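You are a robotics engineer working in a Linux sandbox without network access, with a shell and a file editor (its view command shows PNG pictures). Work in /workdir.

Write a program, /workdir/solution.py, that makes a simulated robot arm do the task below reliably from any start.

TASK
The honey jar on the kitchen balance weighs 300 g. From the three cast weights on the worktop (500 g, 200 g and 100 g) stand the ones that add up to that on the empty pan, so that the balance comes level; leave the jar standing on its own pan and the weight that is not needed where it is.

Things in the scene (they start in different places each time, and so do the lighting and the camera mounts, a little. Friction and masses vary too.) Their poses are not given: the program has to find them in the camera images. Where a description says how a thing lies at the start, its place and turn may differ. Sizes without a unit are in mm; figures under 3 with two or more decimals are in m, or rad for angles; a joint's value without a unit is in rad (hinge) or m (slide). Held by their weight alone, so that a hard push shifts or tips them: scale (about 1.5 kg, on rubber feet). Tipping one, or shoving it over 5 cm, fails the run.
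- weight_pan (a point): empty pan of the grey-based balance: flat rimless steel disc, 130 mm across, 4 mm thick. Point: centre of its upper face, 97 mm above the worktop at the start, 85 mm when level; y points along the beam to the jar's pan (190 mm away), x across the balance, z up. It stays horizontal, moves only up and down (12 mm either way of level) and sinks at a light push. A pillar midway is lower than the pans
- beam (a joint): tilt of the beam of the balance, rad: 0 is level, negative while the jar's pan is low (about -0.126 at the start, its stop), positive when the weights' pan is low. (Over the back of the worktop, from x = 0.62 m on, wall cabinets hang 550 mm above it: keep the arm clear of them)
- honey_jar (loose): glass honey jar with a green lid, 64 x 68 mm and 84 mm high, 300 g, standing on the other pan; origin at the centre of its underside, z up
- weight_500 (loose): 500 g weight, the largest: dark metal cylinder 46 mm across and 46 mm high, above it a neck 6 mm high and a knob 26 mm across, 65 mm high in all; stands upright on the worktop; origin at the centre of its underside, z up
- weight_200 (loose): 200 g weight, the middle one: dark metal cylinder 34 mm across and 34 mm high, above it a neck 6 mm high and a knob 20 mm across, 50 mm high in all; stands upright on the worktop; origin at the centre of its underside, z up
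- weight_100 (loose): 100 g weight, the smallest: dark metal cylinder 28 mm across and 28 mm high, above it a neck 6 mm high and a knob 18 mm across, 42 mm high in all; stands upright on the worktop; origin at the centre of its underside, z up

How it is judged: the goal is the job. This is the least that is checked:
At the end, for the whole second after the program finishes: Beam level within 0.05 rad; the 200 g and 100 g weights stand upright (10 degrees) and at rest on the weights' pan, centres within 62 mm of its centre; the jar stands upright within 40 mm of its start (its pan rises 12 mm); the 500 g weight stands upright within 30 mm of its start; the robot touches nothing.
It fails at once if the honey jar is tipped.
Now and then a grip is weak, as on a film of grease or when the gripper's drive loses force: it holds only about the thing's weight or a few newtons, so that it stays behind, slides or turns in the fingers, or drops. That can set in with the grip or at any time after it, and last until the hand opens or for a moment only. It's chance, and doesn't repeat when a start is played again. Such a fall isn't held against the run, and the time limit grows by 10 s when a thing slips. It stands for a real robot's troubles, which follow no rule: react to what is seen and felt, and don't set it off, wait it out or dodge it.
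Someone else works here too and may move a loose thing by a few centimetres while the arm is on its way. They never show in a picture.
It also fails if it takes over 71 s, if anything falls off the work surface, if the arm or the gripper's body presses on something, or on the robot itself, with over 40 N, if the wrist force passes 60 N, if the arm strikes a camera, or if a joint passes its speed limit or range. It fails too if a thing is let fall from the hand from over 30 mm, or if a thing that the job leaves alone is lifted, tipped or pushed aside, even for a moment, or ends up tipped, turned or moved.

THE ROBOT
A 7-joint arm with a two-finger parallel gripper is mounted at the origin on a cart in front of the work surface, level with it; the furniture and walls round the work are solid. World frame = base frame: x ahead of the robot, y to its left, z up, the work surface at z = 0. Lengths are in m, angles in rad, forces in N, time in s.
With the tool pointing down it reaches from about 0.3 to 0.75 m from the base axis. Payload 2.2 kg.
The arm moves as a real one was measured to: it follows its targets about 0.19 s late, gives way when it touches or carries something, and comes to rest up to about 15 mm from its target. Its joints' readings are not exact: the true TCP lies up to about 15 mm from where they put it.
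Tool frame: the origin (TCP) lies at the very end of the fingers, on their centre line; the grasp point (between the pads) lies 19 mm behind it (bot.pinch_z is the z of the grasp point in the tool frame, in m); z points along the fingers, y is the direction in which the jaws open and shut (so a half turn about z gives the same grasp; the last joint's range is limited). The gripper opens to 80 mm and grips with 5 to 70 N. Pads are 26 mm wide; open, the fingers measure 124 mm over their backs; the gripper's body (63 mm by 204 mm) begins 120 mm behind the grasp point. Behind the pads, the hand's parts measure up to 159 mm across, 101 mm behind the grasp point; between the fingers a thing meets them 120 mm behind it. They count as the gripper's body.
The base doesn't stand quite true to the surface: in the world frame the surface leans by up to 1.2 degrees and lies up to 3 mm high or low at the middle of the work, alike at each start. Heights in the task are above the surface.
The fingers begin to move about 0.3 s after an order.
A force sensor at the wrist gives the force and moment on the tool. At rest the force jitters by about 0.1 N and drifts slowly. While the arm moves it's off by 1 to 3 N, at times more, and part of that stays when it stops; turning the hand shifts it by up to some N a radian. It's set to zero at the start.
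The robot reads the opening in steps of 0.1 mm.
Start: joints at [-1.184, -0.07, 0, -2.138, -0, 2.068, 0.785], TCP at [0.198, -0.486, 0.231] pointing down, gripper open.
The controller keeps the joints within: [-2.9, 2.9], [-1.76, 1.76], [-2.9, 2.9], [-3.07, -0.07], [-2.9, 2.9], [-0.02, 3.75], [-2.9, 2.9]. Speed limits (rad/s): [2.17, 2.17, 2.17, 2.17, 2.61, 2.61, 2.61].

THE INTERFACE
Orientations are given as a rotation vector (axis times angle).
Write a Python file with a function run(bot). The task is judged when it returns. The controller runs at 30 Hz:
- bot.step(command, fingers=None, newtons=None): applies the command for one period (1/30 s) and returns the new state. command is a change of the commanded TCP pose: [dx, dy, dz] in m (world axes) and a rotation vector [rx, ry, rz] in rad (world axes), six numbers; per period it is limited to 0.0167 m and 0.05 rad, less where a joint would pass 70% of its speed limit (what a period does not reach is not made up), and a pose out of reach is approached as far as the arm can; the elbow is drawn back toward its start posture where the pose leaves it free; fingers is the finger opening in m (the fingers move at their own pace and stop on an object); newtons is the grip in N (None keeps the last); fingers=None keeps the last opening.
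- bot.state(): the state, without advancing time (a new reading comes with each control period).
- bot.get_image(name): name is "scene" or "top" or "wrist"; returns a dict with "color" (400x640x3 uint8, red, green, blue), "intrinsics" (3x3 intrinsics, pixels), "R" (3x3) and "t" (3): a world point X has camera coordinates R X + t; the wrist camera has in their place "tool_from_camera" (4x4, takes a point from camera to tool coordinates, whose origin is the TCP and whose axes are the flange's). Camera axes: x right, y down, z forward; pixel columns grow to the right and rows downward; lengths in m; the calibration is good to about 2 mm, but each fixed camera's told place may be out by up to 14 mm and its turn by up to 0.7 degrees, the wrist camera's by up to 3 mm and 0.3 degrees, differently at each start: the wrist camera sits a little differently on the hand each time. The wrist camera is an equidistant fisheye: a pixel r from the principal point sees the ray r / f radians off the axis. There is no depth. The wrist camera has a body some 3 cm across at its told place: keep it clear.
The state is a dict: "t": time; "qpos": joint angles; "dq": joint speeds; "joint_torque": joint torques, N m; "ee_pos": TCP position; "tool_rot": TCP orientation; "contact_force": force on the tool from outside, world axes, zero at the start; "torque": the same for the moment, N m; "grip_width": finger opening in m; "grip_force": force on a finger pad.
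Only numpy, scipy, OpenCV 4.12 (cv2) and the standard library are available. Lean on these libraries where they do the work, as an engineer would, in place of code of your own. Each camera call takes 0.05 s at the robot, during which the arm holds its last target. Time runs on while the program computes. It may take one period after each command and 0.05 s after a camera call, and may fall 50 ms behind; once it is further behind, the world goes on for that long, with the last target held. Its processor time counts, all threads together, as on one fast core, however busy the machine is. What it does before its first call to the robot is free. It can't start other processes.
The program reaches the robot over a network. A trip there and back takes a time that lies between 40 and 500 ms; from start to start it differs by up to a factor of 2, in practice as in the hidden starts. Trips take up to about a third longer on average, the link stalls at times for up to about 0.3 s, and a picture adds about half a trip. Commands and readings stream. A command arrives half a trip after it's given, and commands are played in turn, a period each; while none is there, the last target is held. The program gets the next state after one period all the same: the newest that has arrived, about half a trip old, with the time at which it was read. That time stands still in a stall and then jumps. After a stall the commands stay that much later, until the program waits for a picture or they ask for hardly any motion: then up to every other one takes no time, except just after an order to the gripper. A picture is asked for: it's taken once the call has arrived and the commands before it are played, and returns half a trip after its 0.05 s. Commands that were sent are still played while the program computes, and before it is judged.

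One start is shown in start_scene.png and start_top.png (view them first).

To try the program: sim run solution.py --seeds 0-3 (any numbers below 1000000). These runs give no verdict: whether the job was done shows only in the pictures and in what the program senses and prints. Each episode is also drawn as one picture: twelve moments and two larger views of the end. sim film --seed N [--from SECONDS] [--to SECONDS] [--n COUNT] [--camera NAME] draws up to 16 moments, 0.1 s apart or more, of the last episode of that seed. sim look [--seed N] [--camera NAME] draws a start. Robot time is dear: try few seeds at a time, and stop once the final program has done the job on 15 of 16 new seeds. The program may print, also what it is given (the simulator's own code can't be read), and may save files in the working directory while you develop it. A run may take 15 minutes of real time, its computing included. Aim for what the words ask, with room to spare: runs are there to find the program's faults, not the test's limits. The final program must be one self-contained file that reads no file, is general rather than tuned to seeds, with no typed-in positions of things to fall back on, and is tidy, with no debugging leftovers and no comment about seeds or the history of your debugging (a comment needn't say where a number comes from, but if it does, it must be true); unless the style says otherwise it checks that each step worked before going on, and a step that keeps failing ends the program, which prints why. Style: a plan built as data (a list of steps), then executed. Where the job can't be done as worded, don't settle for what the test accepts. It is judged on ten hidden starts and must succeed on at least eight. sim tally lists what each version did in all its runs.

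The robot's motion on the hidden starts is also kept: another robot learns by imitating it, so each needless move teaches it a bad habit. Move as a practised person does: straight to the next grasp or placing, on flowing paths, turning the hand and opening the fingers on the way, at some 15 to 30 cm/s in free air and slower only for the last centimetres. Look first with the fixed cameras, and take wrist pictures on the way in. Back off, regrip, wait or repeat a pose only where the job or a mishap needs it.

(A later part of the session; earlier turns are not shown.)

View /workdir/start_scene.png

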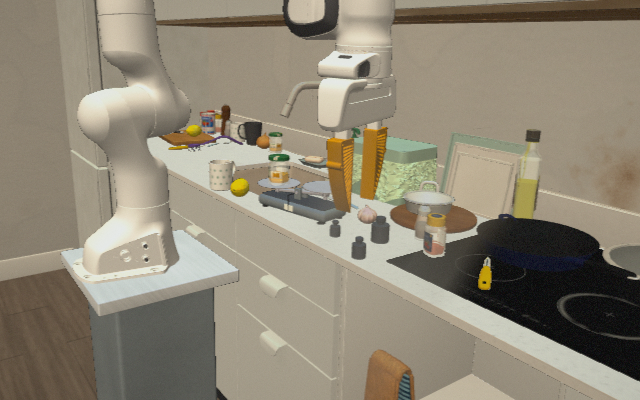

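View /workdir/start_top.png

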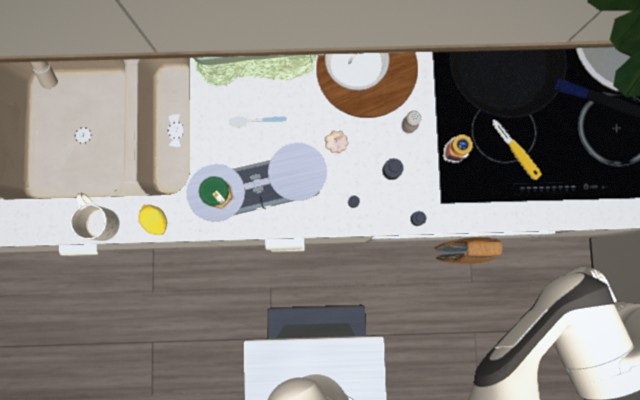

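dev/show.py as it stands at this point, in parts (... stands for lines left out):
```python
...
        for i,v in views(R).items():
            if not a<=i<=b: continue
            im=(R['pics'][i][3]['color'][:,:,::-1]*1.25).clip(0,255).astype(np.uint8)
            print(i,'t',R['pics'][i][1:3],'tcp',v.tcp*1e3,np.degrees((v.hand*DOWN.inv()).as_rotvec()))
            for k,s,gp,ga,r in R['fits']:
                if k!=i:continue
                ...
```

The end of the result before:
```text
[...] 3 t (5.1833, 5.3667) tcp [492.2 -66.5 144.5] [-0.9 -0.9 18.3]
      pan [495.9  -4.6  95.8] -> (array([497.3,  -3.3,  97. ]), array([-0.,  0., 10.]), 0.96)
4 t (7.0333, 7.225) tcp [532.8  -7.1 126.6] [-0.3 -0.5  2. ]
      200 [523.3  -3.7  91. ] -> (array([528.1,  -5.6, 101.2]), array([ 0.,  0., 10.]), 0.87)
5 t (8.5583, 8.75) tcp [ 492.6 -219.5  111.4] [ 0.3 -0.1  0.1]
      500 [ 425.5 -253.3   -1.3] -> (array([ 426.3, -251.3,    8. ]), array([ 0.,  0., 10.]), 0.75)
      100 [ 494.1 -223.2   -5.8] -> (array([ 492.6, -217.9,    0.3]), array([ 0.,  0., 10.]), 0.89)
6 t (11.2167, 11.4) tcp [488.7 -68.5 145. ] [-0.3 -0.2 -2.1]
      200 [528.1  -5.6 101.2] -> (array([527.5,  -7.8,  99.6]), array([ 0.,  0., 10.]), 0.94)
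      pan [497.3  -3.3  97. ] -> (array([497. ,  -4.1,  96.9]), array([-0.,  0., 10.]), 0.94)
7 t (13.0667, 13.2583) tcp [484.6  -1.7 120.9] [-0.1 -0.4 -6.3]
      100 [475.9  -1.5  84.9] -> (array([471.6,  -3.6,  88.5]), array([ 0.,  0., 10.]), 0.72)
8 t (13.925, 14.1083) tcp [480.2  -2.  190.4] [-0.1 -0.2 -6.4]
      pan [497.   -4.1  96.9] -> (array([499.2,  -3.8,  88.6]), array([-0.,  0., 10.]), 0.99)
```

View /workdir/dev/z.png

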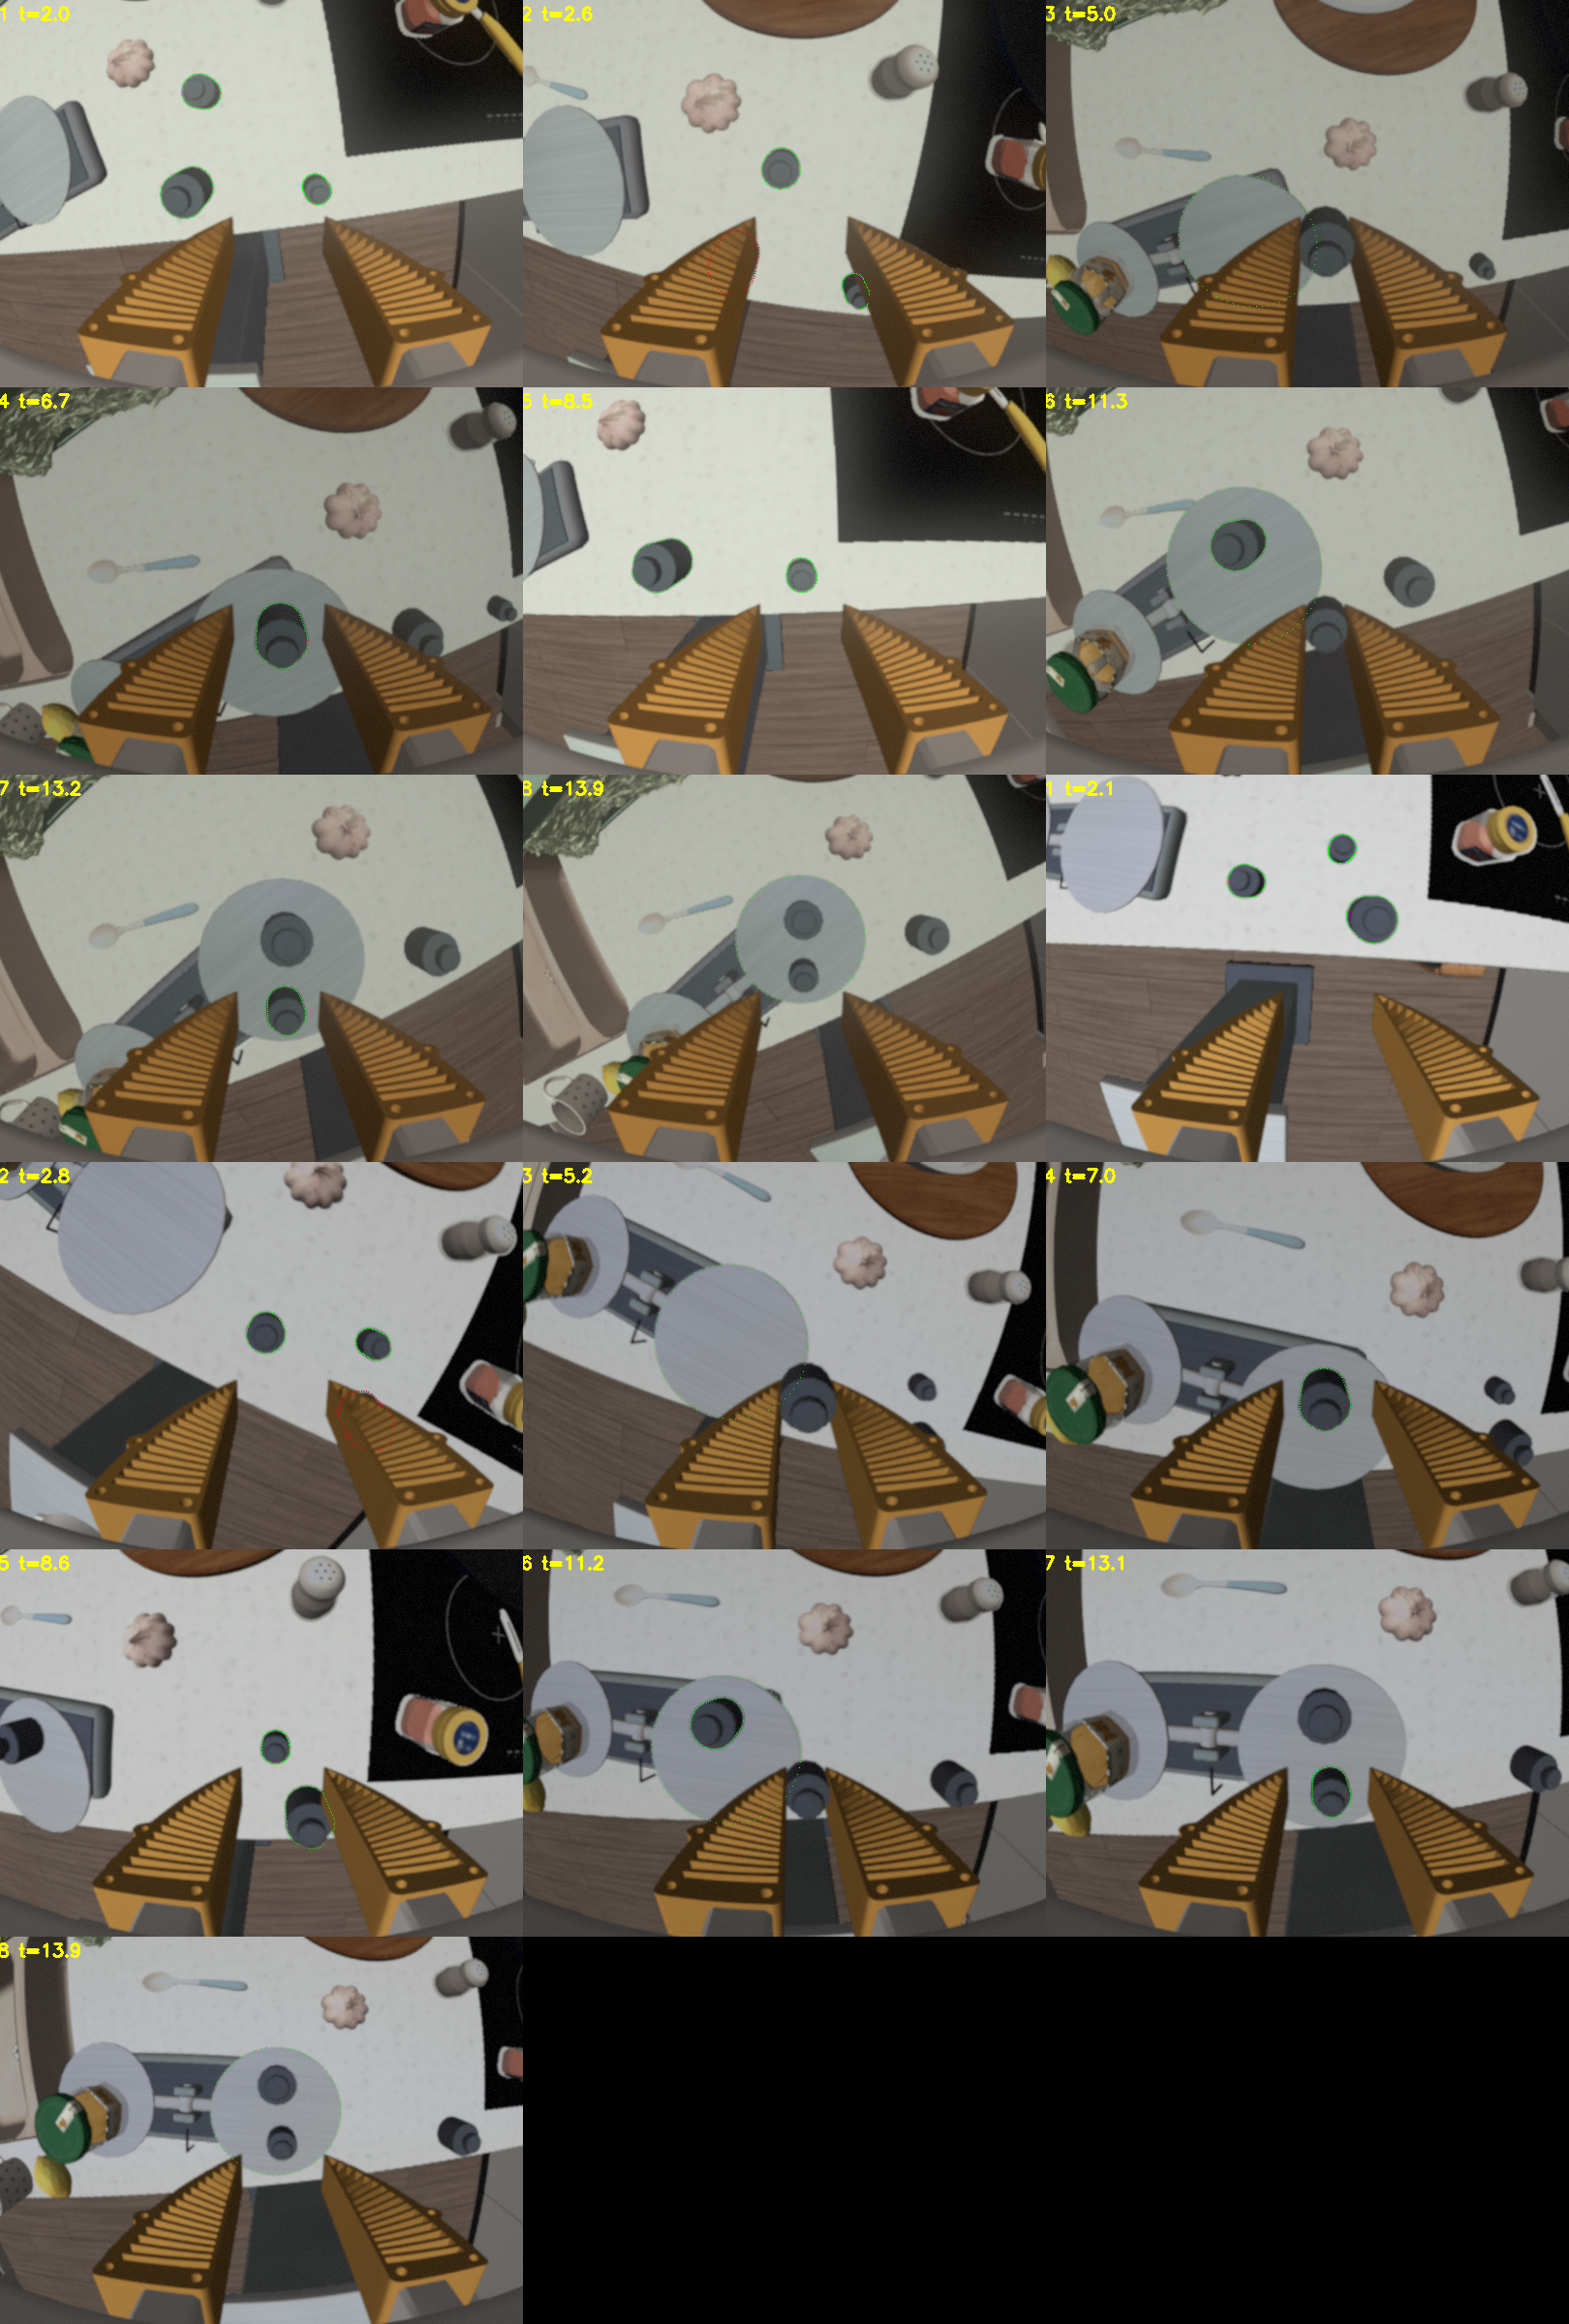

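```bash
cd /workdir; python3 - <<'E'
s=open('solution.py').read()
head=s[:s.index("# ---------------------------------------------------------------- moving")]
head=head.replace('''each of which checks its own result and is worked off by run.
''','''each of which checks its own result. After a mishap the robot takes stock and plans the rest anew.
''')
head=head.replace('''    @property
    def top(self):
        return self.pos[2] + self.solid[-1][2]
''','''    @property
    def upright(self):
        return abs(self.axis[2]) > 0.7

    @property
    def top(self):
        return self.pos[2] + (self.solid[-1][2] if self.upright else self.radius)
''')
head=head.replace('''        """Two unit vectors square to the axis."""
        u = unit(np.cross(self.axis, np.eye(3)[np.argmin(np.abs(self.axis))]))
''','''        """Two unit vectors square to the axis; for a lying body the first is level."""
        u = unit(np.cross(self.axis, [1, 0, 0] if self.upright else UP))
''')
head=head.replace("RIM_INSET = 0.00065  #","RIM_INSET = 0.0003   #")
head=head.replace("def refine(view, start, height_sigma, tilt_sigma):","def refine(view, start, height_sigma):")
head=head.replace("    prior = np.c_[np.zeros((3, 2)), np.diag([1 / height_sigma, 1 / tilt_sigma, 1 / tilt_sigma])]",
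"    swing_sigma = 1e-4 if body.upright else 0.5\n    prior = np.c_[np.zeros((3, 2)), np.diag(1 / np.array([height_sigma, swing_sigma, 1e-4]))]")
head=head.replace("height_sigma=0.02, tilt_sigma=1e-4, count=3","height_sigma=0.02, count=3").replace("height_sigma, tilt_sigma)","height_sigma)")
head=head.replace('''def find_jar(''','''def search(view, solid, places):
    """A weight that stands or lies near one of the places, given as (point on a surface, reach)."""
    standing = [locate(view, Body(solid, point), reach) for point, reach in places]
    best = max(filter(None, standing), key=lambda fit: fit.support, default=None)
    if best and best.support > 0.85:
        return best
    lying = [locate(view, Body(solid, point + solid[0][0] * (UP - axis), axis), reach, 0.012, count=2)
             for point, reach in places for axis in np.c_[RING[::5], np.zeros(len(RING[::5]))]]
    return max(filter(None, [best, *lying]), key=lambda fit: fit.support, default=None)


def find_jar(''')
tail='''# ---------------------------------------------------------------- moving

PERIOD = 1 / 30
SPEED, ACCELERATION, BRAKING, TURN_RATE = 0.26, 0.8, 0.45, 1.2
LANDING_SPEED, LANDING_LENGTH = 0.06, 0.012
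POSE_SCALE = np.array([1, 1, 1, 0.15, 0.15])  # makes lengths of all of a pose's numbers
DOWN = Rotation.from_rotvec([np.pi, 0, 0])


def attitude(pose):
    """A pose is x, y, z, yaw, lean. At yaw 0 the camera is ahead; lean tips the hand away from its side."""
    return Rotation.from_euler("ZY", [pose[3], -pose[4]]) * DOWN


def arc(start, goal, height, rise, sink):
    """Points from start to goal: straight up by `rise`, over at `height`, straight down by `sink`."""
    t = np.linspace(0, 1, 40)[:, None]
    leave, enter = start + rise * UP, goal + sink * UP
    first, second = np.r_[start[:2], max(height, leave[2])], np.r_[goal[:2], max(height, enter[2])]
    middle = (first + second) / 2
    curves = [(1 - t) ** 2 * a + 2 * t * (1 - t) * b + t ** 2 * c
              for a, b, c in ((leave, first, middle), (middle, second, enter))]
    return np.vstack([start, *curves, goal])


class Path:
    """An arc, or a straight line if no height is given, with the hand's turn and speed along it."""

    def __init__(self, start, goal, height=None, rise=0.0, sink=0.0):
        points = np.array([start[:3], goal[:3]]) if height is None else arc(start[:3], goal[:3], height, rise, sink)
        along = np.r_[0, np.cumsum(np.linalg.norm(np.diff(points, axis=0), axis=1))]
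        self.length, self.sink = max(along[-1], 1e-3), sink
        self.stations, step = np.linspace(0, self.length, 200, retstep=True)
        points = np.column_stack([np.interp(self.stations, along, column) for column in points.T])
        u = np.clip((self.stations - rise) / max(self.length - rise - sink, 1e-3), 0, 1)
        self.poses = np.c_[points, start[3:] + np.outer(u * u * (3 - 2 * u), goal[3:] - start[3:])]
        slope = np.gradient(self.poses, step, axis=0)
        bend = np.linalg.norm(np.gradient(slope[:, :3], step, axis=0), axis=1)
        left = self.length - self.stations
        limit = np.min([np.where(left < LANDING_LENGTH, LANDING_SPEED, SPEED),
                        np.sqrt(2 * BRAKING * left) + 0.01,
                        np.sqrt(ACCELERATION / (np.abs(uniform_filter1d(bend, 9)) + 1e-6)),
                        TURN_RATE / (np.hypot(slope[:, 3], 2 * slope[:, 4]) + 1e-6)], axis=0)
        run_out = 2 * BRAKING * self.stations
        self.speeds = np.sqrt(np.minimum.accumulate((limit ** 2 + run_out)[::-1])[::-1] - run_out)

    def pose(self, station):
        return np.array([np.interp(station, self.stations, column) for column in self.poses.T])

    def speed(self, station):
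        return np.interp(station, self.stations, self.speeds)


class Arm:
    """Streams a path to the robot, bends it to a corrected goal, and trims out friction and sag."""

    def __init__(self, bot):
        self.bot = bot
        self.state = bot.state()
        self.sent_position, self.sent_attitude = self.tcp, Rotation.from_rotvec(self.state["tool_rot"])
        self.target = np.r_[self.tcp, (self.sent_attitude * DOWN.inv()).as_euler("ZYX")[0], 0.0]
        self.trail = deque([self.tcp] * 12, maxlen=12)  # the latest target positions
        self.trim = np.zeros(3)
        self.speed, self.quickest_call = 0.0, np.inf
        self.opening = self.force = None
        self.watch = None  # called after each period; raises Mishap to break off the move
        self.aim(self.target)

    @property
    def tcp(self):
        return self.state["ee_pos"]

    @property
    def width(self):
        return self.state["grip_width"]

    @property
    def goal(self):
        return self.path.poses[-1] + self.shift[0]

    @property
    def left(self):
        return self.path.length - self.station

    def aim(self, goal, **shape):
        self.path, self.station = Path(self.target, goal, **shape), 0.0
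        self.shift = np.zeros((3, 5))  # of the goal: as wanted, smoothed once, smoothed twice

    def retarget(self, goal):
        self.shift[0] = goal - self.path.poses[-1]

    def advance(self, until=0.0):
        """One period along the path. A correction is spread over the way to the final descent."""
        room = self.left - self.path.sink
        blend = min(1.5 * self.speed * PERIOD / room, 0.35) if room > 0.02 else 0.35
        step = blend * (self.shift[0] - self.shift[1])
        self.shift[1] += step / max(1, np.linalg.norm(step * POSE_SCALE) / 0.005)
        self.shift[2] += 0.5 * (self.shift[1] - self.shift[2])
        pending = np.linalg.norm((self.shift[0] - self.shift[2]) * POSE_SCALE)
        pace = 1.0 if room > 0.02 else np.clip(1.4 - 5 * pending / max(self.left, 0.01), 0.0, 1.0)
        self.speed = min(self.speed + ACCELERATION * PERIOD, pace * self.path.speed(self.station))
        self.station += np.clip(self.left - until, 0, self.speed * PERIOD)
        self.send()

    def follow(self, until=0.0):
        """Go on until only so much of the path is left."""
        while self.left > until + 1e-6:
            self.advance(until)

    def wait(self, done, seconds, until=0.0):
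        """Go on along the path, then hold, until `done()`; False if that takes too long."""
        for _ in range(round(seconds / PERIOD)):
            if done():
                return True
            self.advance(until)
        return done()

    def pause(self, seconds):
        self.wait(lambda: False, seconds)

    def halt(self):
        """Brake to a stop on the path."""
        while self.speed > 0:
            self.speed = max(self.speed - 2 * ACCELERATION * PERIOD, 0.0)
            self.station += min(self.left, self.speed * PERIOD)
            self.send()
        self.aim(self.target)

    def ease_off(self):
        """Take the target back to just above the hand, so that it presses no further."""
        self.target, self.speed = np.r_[self.tcp + 0.003 * UP, self.target[3:]], 0.0
        self.aim(self.target)

    def send(self):
        self.target = self.path.pose(self.station) + self.shift[2]
        move = self.target[:3] + self.trim - self.sent_position
        turn = (attitude(self.target) * self.sent_attitude.inv()).as_rotvec()
        command = np.r_[move, turn] / max(1, np.linalg.norm(move) / 0.0165, np.linalg.norm(turn) / 0.049)
        self.sent_position = self.sent_position + command[:3]
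        self.sent_attitude = Rotation.from_rotvec(command[3:]) * self.sent_attitude
        self.state = self.bot.step(command, self.opening, self.force)
        self.trail.append(self.target[:3])
        self.adjust_trim()
        if self.watch:
            self.watch()

    def adjust_trim(self):
        """While slow, integrate the miss from the stretch of path that the lagging arm should be on."""
        stretch = np.array(self.trail)[:8]
        if np.linalg.norm(stretch[-1] - stretch[0]) > 0.04:
            self.trim *= 0.9
            return
        misses = np.linspace(stretch[:-1], stretch[1:], 8).reshape(-1, 3) - self.tcp
        miss = misses[np.linalg.norm(misses, axis=1).argmin()]
        self.trim = np.clip(self.trim + 2.0 * PERIOD * np.clip(miss, -0.006, 0.006), -0.015, 0.015)

    def look(self):
        """A wrist picture, with the hand's pose when it was taken; repeated if a stall leaves that unsure."""
        for _ in range(3):
            before = self.bot.state()
            image = self.bot.get_image("wrist")
            after = self.state = self.bot.state()
            took = max(after["t"] - before["t"], 0.05)
            self.trail.extend([self.target[:3]] * round(took / PERIOD))
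            self.quickest_call = min(self.quickest_call, took)
            moved = after["ee_pos"] - before["ee_pos"]
            if took < 1.6 * self.quickest_call or np.linalg.norm(moved) < 0.008:
                break
        share = 0.62 * (took - 0.05) / took  # how far through the call the shutter opens
        hand = Slerp([0, 1], Rotation.from_rotvec([before["tool_rot"], after["tool_rot"]]))(share)
        return View(image, before["ee_pos"] + share * moved, hand)


# ---------------------------------------------------------------- the job

GRIP_FORCE, BUMP_FORCE, TOUCH_FORCE = 25.0, 10.0, 5.0
TIP_HEIGHT = 0.013       # of the TCP above what a weight rests on; the fingers touch down at about 6 mm
TIP_HEIGHT_LYING = 0.009
FINGER_GAP = 0.013       # between each open pad and the weight
PAD_GIVE = 0.0025        # by which the opening reads less than a gripped weight's diameter
LAST_LOOK = 0.06         # path left at the last look before a grasp: the fingertips are above the knob
SLOT_SPACING = 0.052     # between two weights on the pan
FIRST_PRESS = 0.004      # how far the first weight pushes the pan down before it is let go
RIGHTING_LEAN = 1.3      # of the hand as it sets down a weight that was picked up lying
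MAX_TRIES = 4


class Job:
    """What is known of the scene, and the steps that change it."""

    def __init__(self, bot):
        self.bot, self.arm = bot, Arm(bot)
        self.needed = next(pair for pair in combinations(WEIGHTS, 2) if sum(pair) == JAR_GRAMS)
        self.weights, self.placed = {}, set()
        self.pan = self.jar = self.clutter = None  # the pan is kept at its upper stop
        self.registered = False                    # whether the layout is in the wrist camera's terms
        self.held = self.in_hand = None            # the held weight's grams, and its pose in the tool frame

    # ---- geometry

    def partner(self, grams):
        return JAR_GRAMS - grams

    def on_pan(self, weight):
        return (weight.upright and level_distance(weight.pos, self.pan.pos) < 0.052
                and weight.pos[2] > self.pan.pos[2] - 3 * PAN_TRAVEL)

    def obstacles(self, grams):
        """Rows of x, y, top, radius for all that stands about, apart from this weight."""
        bodies = [self.pan, self.jar] + [body for key, body in self.weights.items() if key != grams]
        rows = [(*body.centre[:2], body.top, body.radius) for body in bodies]
        return np.vstack([rows, np.c_[self.clutter, np.zeros(len(self.clutter))]])

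    def clearance(self, grams, tcp, yaws):
        """For each yaw, the room (up to a comfortable 17 mm) that the open hand has at `tcp`."""
        rows = self.obstacles(grams)
        rows = rows[(rows[:, 2] > tcp[2] + 0.005) & (level_distance(rows[:, :3], tcp) < 0.25)]
        offset, above, radius = rows[:, :2] - tcp[:2], rows[:, 2] - tcp[2], rows[:, 3]
        meets_body = above > 0.12
        half_length = np.where(meets_body, 0.102, WEIGHTS[grams][0][0] + FINGER_GAP + 0.012 + 0.24 * above)
        half_width = np.where(meets_body, 0.032, 0.015)
        ahead, aside = np.c_[np.cos(yaws), np.sin(yaws)], np.c_[-np.sin(yaws), np.cos(yaws)]
        gap = np.hypot(np.maximum(np.abs(ahead @ offset.T) - half_width, 0),
                       np.maximum(np.abs(aside @ offset.T) - half_length, 0)) - radius
        return gap.min(axis=1, initial=0.017)

    def clear_yaw(self, grams, tcp, preferred):
        """A yaw near the preferred one that leaves the open hand room at `tcp`."""
        yaws = np.arctan2(tcp[1], tcp[0]) + np.radians(np.arange(-90, 91, 3))
        return yaws[np.argmax(self.clearance(grams, tcp, yaws) - 0.004 * (yaws - preferred) ** 2)]

    def head_for(self, grams, goal, headroom, rise, sink):
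        """Aim at the goal over all that stands under the way, or straight down if it is right below."""
        start = self.arm.target
        if level_distance(start, goal) < 0.012 and start[2] > goal[2] and np.allclose(start[3:], goal[3:], atol=0.1):
            return self.arm.aim(goal, sink=sink)
        rows = self.obstacles(grams)
        way = np.linspace(start[:2], goal[:2], 20)
        under = np.linalg.norm(rows[:, None, :2] - way, axis=2).min(1) < rows[:, 3] + 0.022
        highest = rows[under, 2].max(initial=WEIGHTS[500][-1][2])
        self.arm.aim(goal, height=highest + headroom, rise=rise, sink=sink)

    def grasp_pose(self, grams, preferred_yaw):
        weight = self.weights[grams]
        if weight.upright:
            tcp = weight.pos + TIP_HEIGHT * UP
            return np.r_[tcp, self.clear_yaw(grams, tcp, preferred_yaw), 0.0]
        tcp = weight.centre + 0.005 * weight.axis + (TIP_HEIGHT_LYING - weight.radius) * UP
        mid_range = np.arctan2(tcp[1], tcp[0]) + np.pi / 4  # the yaw with the last joint at zero
        knob_side = np.arctan2(weight.axis[1], weight.axis[0])
        yaw = mid_range + np.clip((knob_side - mid_range + np.pi) % (2 * np.pi) - np.pi, -2.75, 2.75)
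        if self.clearance(grams, tcp, [yaw])[0] < -0.008:
            raise Mishap(f"there is no room for the fingers round the fallen {grams} g weight")
        return np.r_[tcp, yaw, 0.0]

    def righting_yaw(self):
        """The yaw at which a leaning hand lies along the beam, on the side away from the jar."""
        beam = self.jar.pos - self.pan.pos
        return np.arctan2(beam[1], beam[0])

    def placing_pose(self, grams, preferred_yaw):
        """The two weights go side by side, so that the second need not pass over the first."""
        away = (self.pan.pos - self.weights[self.partner(grams)].pos) * [1, 1, 0]
        if self.partner(grams) in self.placed:
            offset, press = unit(away) * np.clip(SLOT_SPACING - np.linalg.norm(away), 0.015, 0.044), PAN_TRAVEL
        else:
            sideways = unit(np.cross(away, UP))
            offset, press = sideways * np.copysign(SLOT_SPACING / 2, sideways @ self.pan.pos), FIRST_PRESS
        slot = self.pan.pos + offset - press * UP
        if self.in_hand.upright:
            pose = np.r_[slot, self.clear_yaw(grams, slot + TIP_HEIGHT * UP, preferred_yaw), 0.0]
        else:
            hand_side = unit((self.pan.pos - self.jar.pos) * [1, 1, 0])
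            on_its_rim = self.in_hand.radius * np.cos(RIGHTING_LEAN) * UP
            pose = np.r_[slot + 0.022 * hand_side + on_its_rim, self.righting_yaw(), RIGHTING_LEAN]
        pose[:3] -= attitude(pose).apply(self.in_hand.pos)
        return pose

    def held_weight(self, tcp, hand):
        return Body(self.in_hand.solid, tcp + hand.apply(self.in_hand.pos), hand.apply(self.in_hand.axis))

    # ---- looking and feeling

    def register(self, view):
        """Shift the top camera's layout to where the wrist camera sees the weights."""
        fits = {grams: fit for grams, body in self.weights.items() if (fit := locate(view, body, 0.08))}
        if fits:
            shift = np.median([fit.pos - self.weights[grams].pos for grams, fit in fits.items()], axis=0)
            for body in (self.pan, self.jar, *self.weights.values()):
                body.pos = body.pos + shift
            self.clutter, self.registered = self.clutter + shift, True
            self.weights.update(fits)

    def sight(self, view, grams):
        """Find this weight afresh, and note any other that has been moved; returns how far off it was."""
        fit = locate(view, self.weights[grams], 0.07)
        if not fit:
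            raise Mishap(f"the {grams} g weight is not under the hand")
        view.hide(fit)
        for key in set(WEIGHTS) - self.placed - {grams}:
            other = locate(view, self.weights[key], 0.05)
            if other and level_distance(other.pos, self.weights[key].pos) > 0.012:
                self.weights[key] = other
        error, self.weights[grams] = level_distance(fit.pos, self.weights[grams].pos), fit
        return error

    def see_grip(self, view):
        """Note if the held weight has slid down in the fingers."""
        expected = self.held_weight(view.tcp, view.hand)
        fit = locate(view, expected, 0.015) if self.in_hand.upright else None
        if fit and fit.pos[2] < expected.pos[2] - 0.006:
            self.in_hand.pos = view.hand.inv().apply(fit.pos - view.tcp)
        view.hide(fit or expected)

    def feel_for_bump(self):
        if self.arm.state["contact_force"][2] > BUMP_FORCE:
            self.arm.ease_off()
            raise Mishap("the hand bumped into something")

    def watch_grip(self):
        """From now on, break off if the fingers close any further or the hand bumps."""
        gripped = self.arm.width

        def feel():
            if self.arm.width < gripped - 0.004:
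                raise Mishap(f"the {self.held} g weight slipped")
            self.feel_for_bump()

        self.arm.watch = feel

    def fingers_settle(self, seconds):
        """Wait until the opening has stopped changing."""
        readings = {}

        def steady():
            readings[self.arm.state["t"]] = self.arm.width
            return len(readings) >= 3 and np.ptp(list(readings.values())[-3:]) < 0.0006

        self.arm.wait(steady, seconds)

    def find_again(self, view, grams, lost_at):
        """Look for a weight where it last stood, below where it was lost, and on the pan."""
        below = np.r_[lost_at[:2], self.pan.pos[2] - PAN_HEIGHT]
        last = self.weights[grams]
        places = [(last.pos if last.upright else last.centre - last.radius * UP, 0.06),
                  (below, 0.18), (self.pan.pos - PAN_TRAVEL / 2 * UP, 0.07)]
        weight = search(view, WEIGHTS[grams], places)
        for _ in range(12):
            if not weight or weight.upright:
                break
            self.arm.pause(0.3)
            before, weight = weight, locate(self.arm.look(), weight, 0.08)
            if weight and level_distance(weight.pos, before.pos) < 0.003:  # it has stopped rolling
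                break
        return weight

    # ---- steps

    def survey(self):
        """Find everything in the top camera's picture."""
        view = View(self.bot.get_image("top"))
        middle = view.at_height(view.principal, 0.0)[0]
        pan = locate(view, Body(PAN, middle + PAN_HEIGHT * UP), 0.7, 0.001, count=6)
        if not pan:
            raise Mishap("the empty pan is not in the top picture")
        view.hide(pan)
        for grams, solid in WEIGHTS.items():
            self.weights[grams] = locate(view, Body(solid, middle), 0.7, 0.001, count=8)
            if not self.weights[grams]:
                raise Mishap(f"the {grams} g weight is not in the top picture")
            view.hide(self.weights[grams])
        self.pan, self.jar, self.clutter = pan, find_jar(view, pan), find_clutter(view)

    def grasp(self, grams):
        """Swing over the weight, correct by wrist pictures, come down round its body and close."""
        arm, diameter = self.arm, 2 * WEIGHTS[grams][0][0]
        arm.opening, arm.force, arm.watch = diameter + 2 * FINGER_GAP, GRIP_FORCE, self.feel_for_bump
        goal = self.grasp_pose(grams, arm.target[3] if self.registered else 0.0)
        self.head_for(grams, goal, headroom=0.045, rise=0.0, sink=LAST_LOOK - 0.007)
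        if not self.registered:
            arm.follow(until=0.19)
            self.register(arm.look())
            arm.retarget(self.grasp_pose(grams, arm.goal[3]))
        arm.follow(until=LAST_LOOK)
        if not arm.wait(lambda: arm.width > arm.opening - 0.006, 2.0, until=LAST_LOOK):
            raise Mishap("the fingers did not open")
        error = self.sight(arm.look(), grams)
        arm.retarget(self.grasp_pose(grams, arm.goal[3]))
        if error > 0.015:  # it was moved: look once more from right above it
            arm.wait(lambda: level_distance(arm.tcp, arm.goal[:3]) < 0.01, 1.0, until=LAST_LOOK)
            self.sight(arm.look(), grams)
            arm.retarget(self.grasp_pose(grams, arm.goal[3]))
        arm.follow(until=0.008)
        arm.opening = 0.0
        arm.wait(lambda: arm.width < diameter + 0.002, 1.5)
        self.fingers_settle(0.4)
        if abs(arm.width + PAD_GIVE - diameter) > 0.0035:
            raise Mishap(f"the fingers did not close on the {grams} g weight")
        weight, into_tool = self.weights[grams], attitude(arm.goal).inv()
        offset = np.r_[weight.pos[:2] - arm.goal[:2], weight.pos[2] - arm.tcp[2]]
        self.held, self.in_hand = grams, Body(weight.solid, into_tool.apply(offset), into_tool.apply(weight.axis))

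    def swing_round(self):
        """Lift a lying weight and turn it until its knob points along the beam."""
        arm = self.arm
        self.watch_grip()
        arm.aim(np.r_[arm.target[:2], self.pan.pos[2] + 0.075, self.righting_yaw(), 0.0], rise=0.1)
        arm.follow()

    def set_down(self, grams):
        """Carry the weight over and lower it until it presses the pan down a little."""
        arm, partner = self.arm, self.partner(grams)
        self.watch_grip()
        goal = self.placing_pose(grams, arm.target[3])
        rise = np.clip(self.pan.pos[2] - 0.035 - arm.target[2], 0.0, 0.05)
        hang = max(self.in_hand.pos[2], TIP_HEIGHT) if self.in_hand.upright else 0.035
        self.head_for(grams, goal, headroom=hang + 0.038, rise=rise, sink=0.012)
        arm.follow(until=0.06)
        view = arm.look()
        self.see_grip(view)
        if partner in self.placed:
            self.weights[partner] = locate(view, self.weights[partner], 0.04) or self.weights[partner]
            view.hide(self.weights[partner])
        self.pan = locate(view, self.pan, 0.03) or self.pan
        arm.retarget(self.placing_pose(grams, arm.goal[3]))
        arm.follow(until=0.004)
        if not arm.wait(lambda: arm.tcp[2] < arm.goal[2] + 0.01 or arm.state["contact_force"][2] > TOUCH_FORCE, 2.0):
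            raise Mishap(f"the {grams} g weight did not come down on the pan")
        if level_distance(arm.tcp, arm.goal[:3]) > 0.02:
            raise Mishap("the hand did not reach the pan")

    def release(self, grams):
        """Open, draw back past the knob, and see that the weight stands on the pan."""
        arm, diameter = self.arm, 2 * WEIGHTS[grams][0][0]
        self.weights[grams] = Body(WEIGHTS[grams], self.held_weight(arm.goal[:3], attitude(arm.goal)).pos)
        self.held, arm.opening = None, diameter + 2 * FINGER_GAP
        if not arm.wait(lambda: arm.width > diameter, 2.0):
            raise Mishap("the fingers did not open")
        clear = np.r_[arm.target[:2], self.pan.pos[2] + 0.09, arm.target[3], 0.0]
        if self.in_hand.upright:
            arm.aim(clear)
            arm.follow(until=0.025)
        else:
            self.straighten_up()
        weight = locate(arm.look(), self.weights[grams], 0.03)
        if not weight or not self.on_pan(weight):
            raise Mishap(f"the {grams} g weight does not stand on the pan")
        self.weights[grams] = weight
        self.placed.add(grams)

    def straighten_up(self):
        """Let the leaning hand's fingers open, lift it off the weight and point it down again."""
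        arm = self.arm
        self.fingers_settle(0.6)
        back = arm.target[:3] - attitude(arm.target).apply([0, 0, 0.03])
        arm.aim(np.r_[back[:2], self.pan.pos[2] + 0.1, arm.target[3], 0.0], rise=0.04)
        arm.follow()

    def check_level(self):
        """From above the pan, see both weights standing on it and the pan at rest at the level height."""
        arm, previous = self.arm, np.inf
        arm.follow()
        for _ in range(12):
            arm.pause(0.2)
            view = arm.look()
            for grams in self.needed:
                weight = locate(view, self.weights[grams], 0.03)
                if not weight or not self.on_pan(weight):
                    raise Mishap(f"the {grams} g weight no longer stands on the pan")
                view.hide(weight)
            pan = locate(view, self.pan, 0.03)
            sunk = self.pan.pos[2] - pan.pos[2] if pan else np.nan
            if abs(sunk - PAN_TRAVEL) < 0.6 * PAN_TRAVEL and abs(sunk - previous) < 0.0015:
                print(f"Balanced: the pan has sunk by {1000 * sunk:.0f} mm and is at rest.")
                return
            previous = sunk
        raise Mishap("the beam does not come level")

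    def take_stock(self):
        """After a mishap: feel what the hand holds; if nothing, find both weights again."""
        arm, lost_at = self.arm, self.arm.tcp
        arm.halt()
        if self.held:
            self.fingers_settle(0.6)
            (radius, _, shoulder), (knob_radius, knob_bottom, _) = WEIGHTS[self.held]
            if arm.width > 2 * knob_radius - 2 * PAD_GIVE:
                if arm.width < 2 * radius - 2 * PAD_GIVE and self.in_hand.upright:  # caught by the knob
                    self.in_hand.pos[2] = max(self.in_hand.pos[2], knob_bottom)
                return
            self.held = None
        was_closed, arm.opening = arm.opening == 0.0, 2 * (WEIGHTS[max(self.needed)][0][0] + FINGER_GAP)
        if was_closed and arm.width > 0.01:
            arm.wait(lambda: arm.width > arm.opening - 0.01, 1.0)
        over_pan = level_distance(arm.target[:3], self.pan.pos) < 0.11
        lookout = np.r_[arm.target[:2], max(arm.target[2], self.pan.pos[2] + (0.07 if over_pan else 0.0))]
        lookouts = [np.r_[lookout, arm.target[3], 0.0]]
        lookouts += [np.r_[lost_at[:2] - [0.04, side], self.pan.pos[2] + 0.11, 0.0, 0.0] for side in (0.0, 0.12)]
        missing = set(self.needed)
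        for pose in lookouts:
            arm.aim(pose, height=pose[2], rise=max(pose[2] - arm.target[2] - 0.05, 0.0))
            arm.follow()
            view = arm.look()
            for grams in WEIGHTS:
                if fit := locate(view, self.weights[grams], 0.02):
                    self.weights[grams] = fit
                    missing.discard(grams)
                    view.hide(fit)
            for grams in sorted(missing):
                if fit := self.find_again(view, grams, lost_at):
                    self.weights[grams] = fit
                    missing.discard(grams)
            if not missing:
                self.placed = {grams for grams in self.needed if self.on_pan(self.weights[grams])}
                return
        raise Mishap(f"the {max(missing)} g weight is nowhere to be seen")


# ---------------------------------------------------------------- the plan

@dataclass
class Step:
    name: str
    action: Callable
    arguments: tuple = ()


SURVEY = Step("survey the worktop", Job.survey)
TAKE_STOCK = Step("take stock", Job.take_stock)


def make_plan(job):
    """The steps that remain, from what is known now; a weight already in the hand comes first."""
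    plan = [] if job.pan else [SURVEY]
    for grams in sorted(set(job.needed) - job.placed, key=lambda grams: (grams != job.held, -grams)):
        if grams != job.held:
            plan.append(Step(f"grasp {grams} g", Job.grasp, (grams,)))
            if job.pan and not job.weights[grams].upright:
                plan.append(Step(f"swing {grams} g round", Job.swing_round))
        plan.append(Step(f"set down {grams} g", Job.set_down, (grams,)))
        plan.append(Step(f"release {grams} g", Job.release, (grams,)))
    return plan + [Step("check the beam", Job.check_level)]


def run(bot):
    job, failures = Job(bot), Counter()
    plan = make_plan(job)
    while plan:
        step = plan.pop(0)
        job.arm.watch = None
        try:
            step.action(job, *step.arguments)
        except Mishap as why:
            failures[step.name] += 1
            print(f"{step.name}: {why}")
            if failures[step.name] == MAX_TRIES:
                print(f"Giving up: '{step.name}' has failed {MAX_TRIES} times.")
                job.arm.watch = None
                job.arm.halt()
                return
            plan = [TAKE_STOCK] if job.pan else make_plan(job)
        else:
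            if step is TAKE_STOCK:
                plan = make_plan(job)
'''
open('solution.py','w').write(head+tail)
E
cat > dev/lid.py <<'E'

_survey, _check = SURVEY.action, Job.check_level
def _sv(job):
    _survey(job); job.bot.get_image('scene'); _REC['jar'] = job.jar.pos.copy()
def _ck(job):
    _check(job); job.bot.get_image('scene'); job.arm.pause(.8); job.bot.get_image('scene')
SURVEY.action, Job.check_level = _sv, _ck
E
cat > dev/lidm.py <<'E'
import sys;sys.path.insert(0,'dev')
from show import *
T=[]
for n in sys.argv[1:]:
    R=load(n);P=[p[3] for p in R['pics'] if p[0]=='scene'];v=View(P[0]);c=v.project(R['jar']+.06*UP)[0].astype(int)
    C=[cv2.resize(p['color'][c[1]-30:c[1]+50,c[0]-35:c[0]+65],None,fx=8,fy=8,interpolation=cv2.INTER_CUBIC) for p in P]
    t=C[0][8*18:8*42,8*22:8*48];out=[]
    for k in C[1:]:
        m=cv2.minMaxLoc(cv2.matchTemplate(k[8*6:8*50,8*16:8*54],t,cv2.TM_CCOEFF_NORMED))
        out.append((round(float((12-m[3][1]/8)*v.metres_per_pixel(R['jar'])/.975*1e3),1),round(m[1],2)))
    print(n,'jar rise mm',out);T.append(cv2.resize(np.hstack(C[:2]),None,fx=.5,fy=.5)[:,:,::-1])
T+=[T[0]*0]*(len(T)%2)
cv2.imwrite('dev/z2.png',np.vstack([np.hstack(T[i:i+2]) for i in range(0,len(T),2)]))
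E
sed -i 's/(v.hand\*DOWN.inv()).as_rotvec()/(v.hand*DOWN.inv()).as_euler("ZYX")/' dev/show.py
dev/go.sh 4-7 dev/lid.py | tee dev/last.txt; python3 dev/lidm.py $(awk '/log /{print $2}' dev/last.txt)
```

```text
seed 4: ran (16.67 s, 0.12 s of it while the program computed)
  peaks (forces smoothed over 0.04 s; joint_speed as a share of its limit): {'wrist_N': 3.83, 'joint_speed': 0.29}
  printed:
    Balanced: the pan has sunk by 9 mm and is at rest.
    log 20290319
seed 5: ran (15.9 s, 0.1 s of it while the program computed)
  peaks (forces smoothed over 0.04 s; joint_speed as a share of its limit): {'wrist_N': 3.78, 'joint_speed': 0.28}
  printed:
    Balanced: the pan has sunk by 10 mm and is at rest.
    log 20289450
seed 6: ran (16.89 s, 0.11 s of it while the program computed)
  peaks (forces smoothed over 0.04 s; joint_speed as a share of its limit): {'wrist_N': 3.76, 'joint_speed': 0.3}
  printed:
    Balanced: the pan has sunk by 9 mm and is at rest.
    log 20289895
seed 7: ran (16.87 s, 0.11 s of it while the program computed)
  peaks (forces smoothed over 0.04 s; joint_speed as a share of its limit): {'wrist_N': 3.81, 'joint_speed': 0.39}
  printed:
    Balanced: the pan has sunk by 9 mm and is at rest.
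    log 20290594
4 run
20290319 jar rise mm [(11.7, 0.52), (11.3, 0.56)]
20289450 jar rise mm [(11.7, 0.81), (11.7, 0.81)]
20289895 jar rise mm [(11.5, 0.87), (11.5, 0.87)]
20290594 jar rise mm [(9.2, 0.71), (9.2, 0.71)]
```

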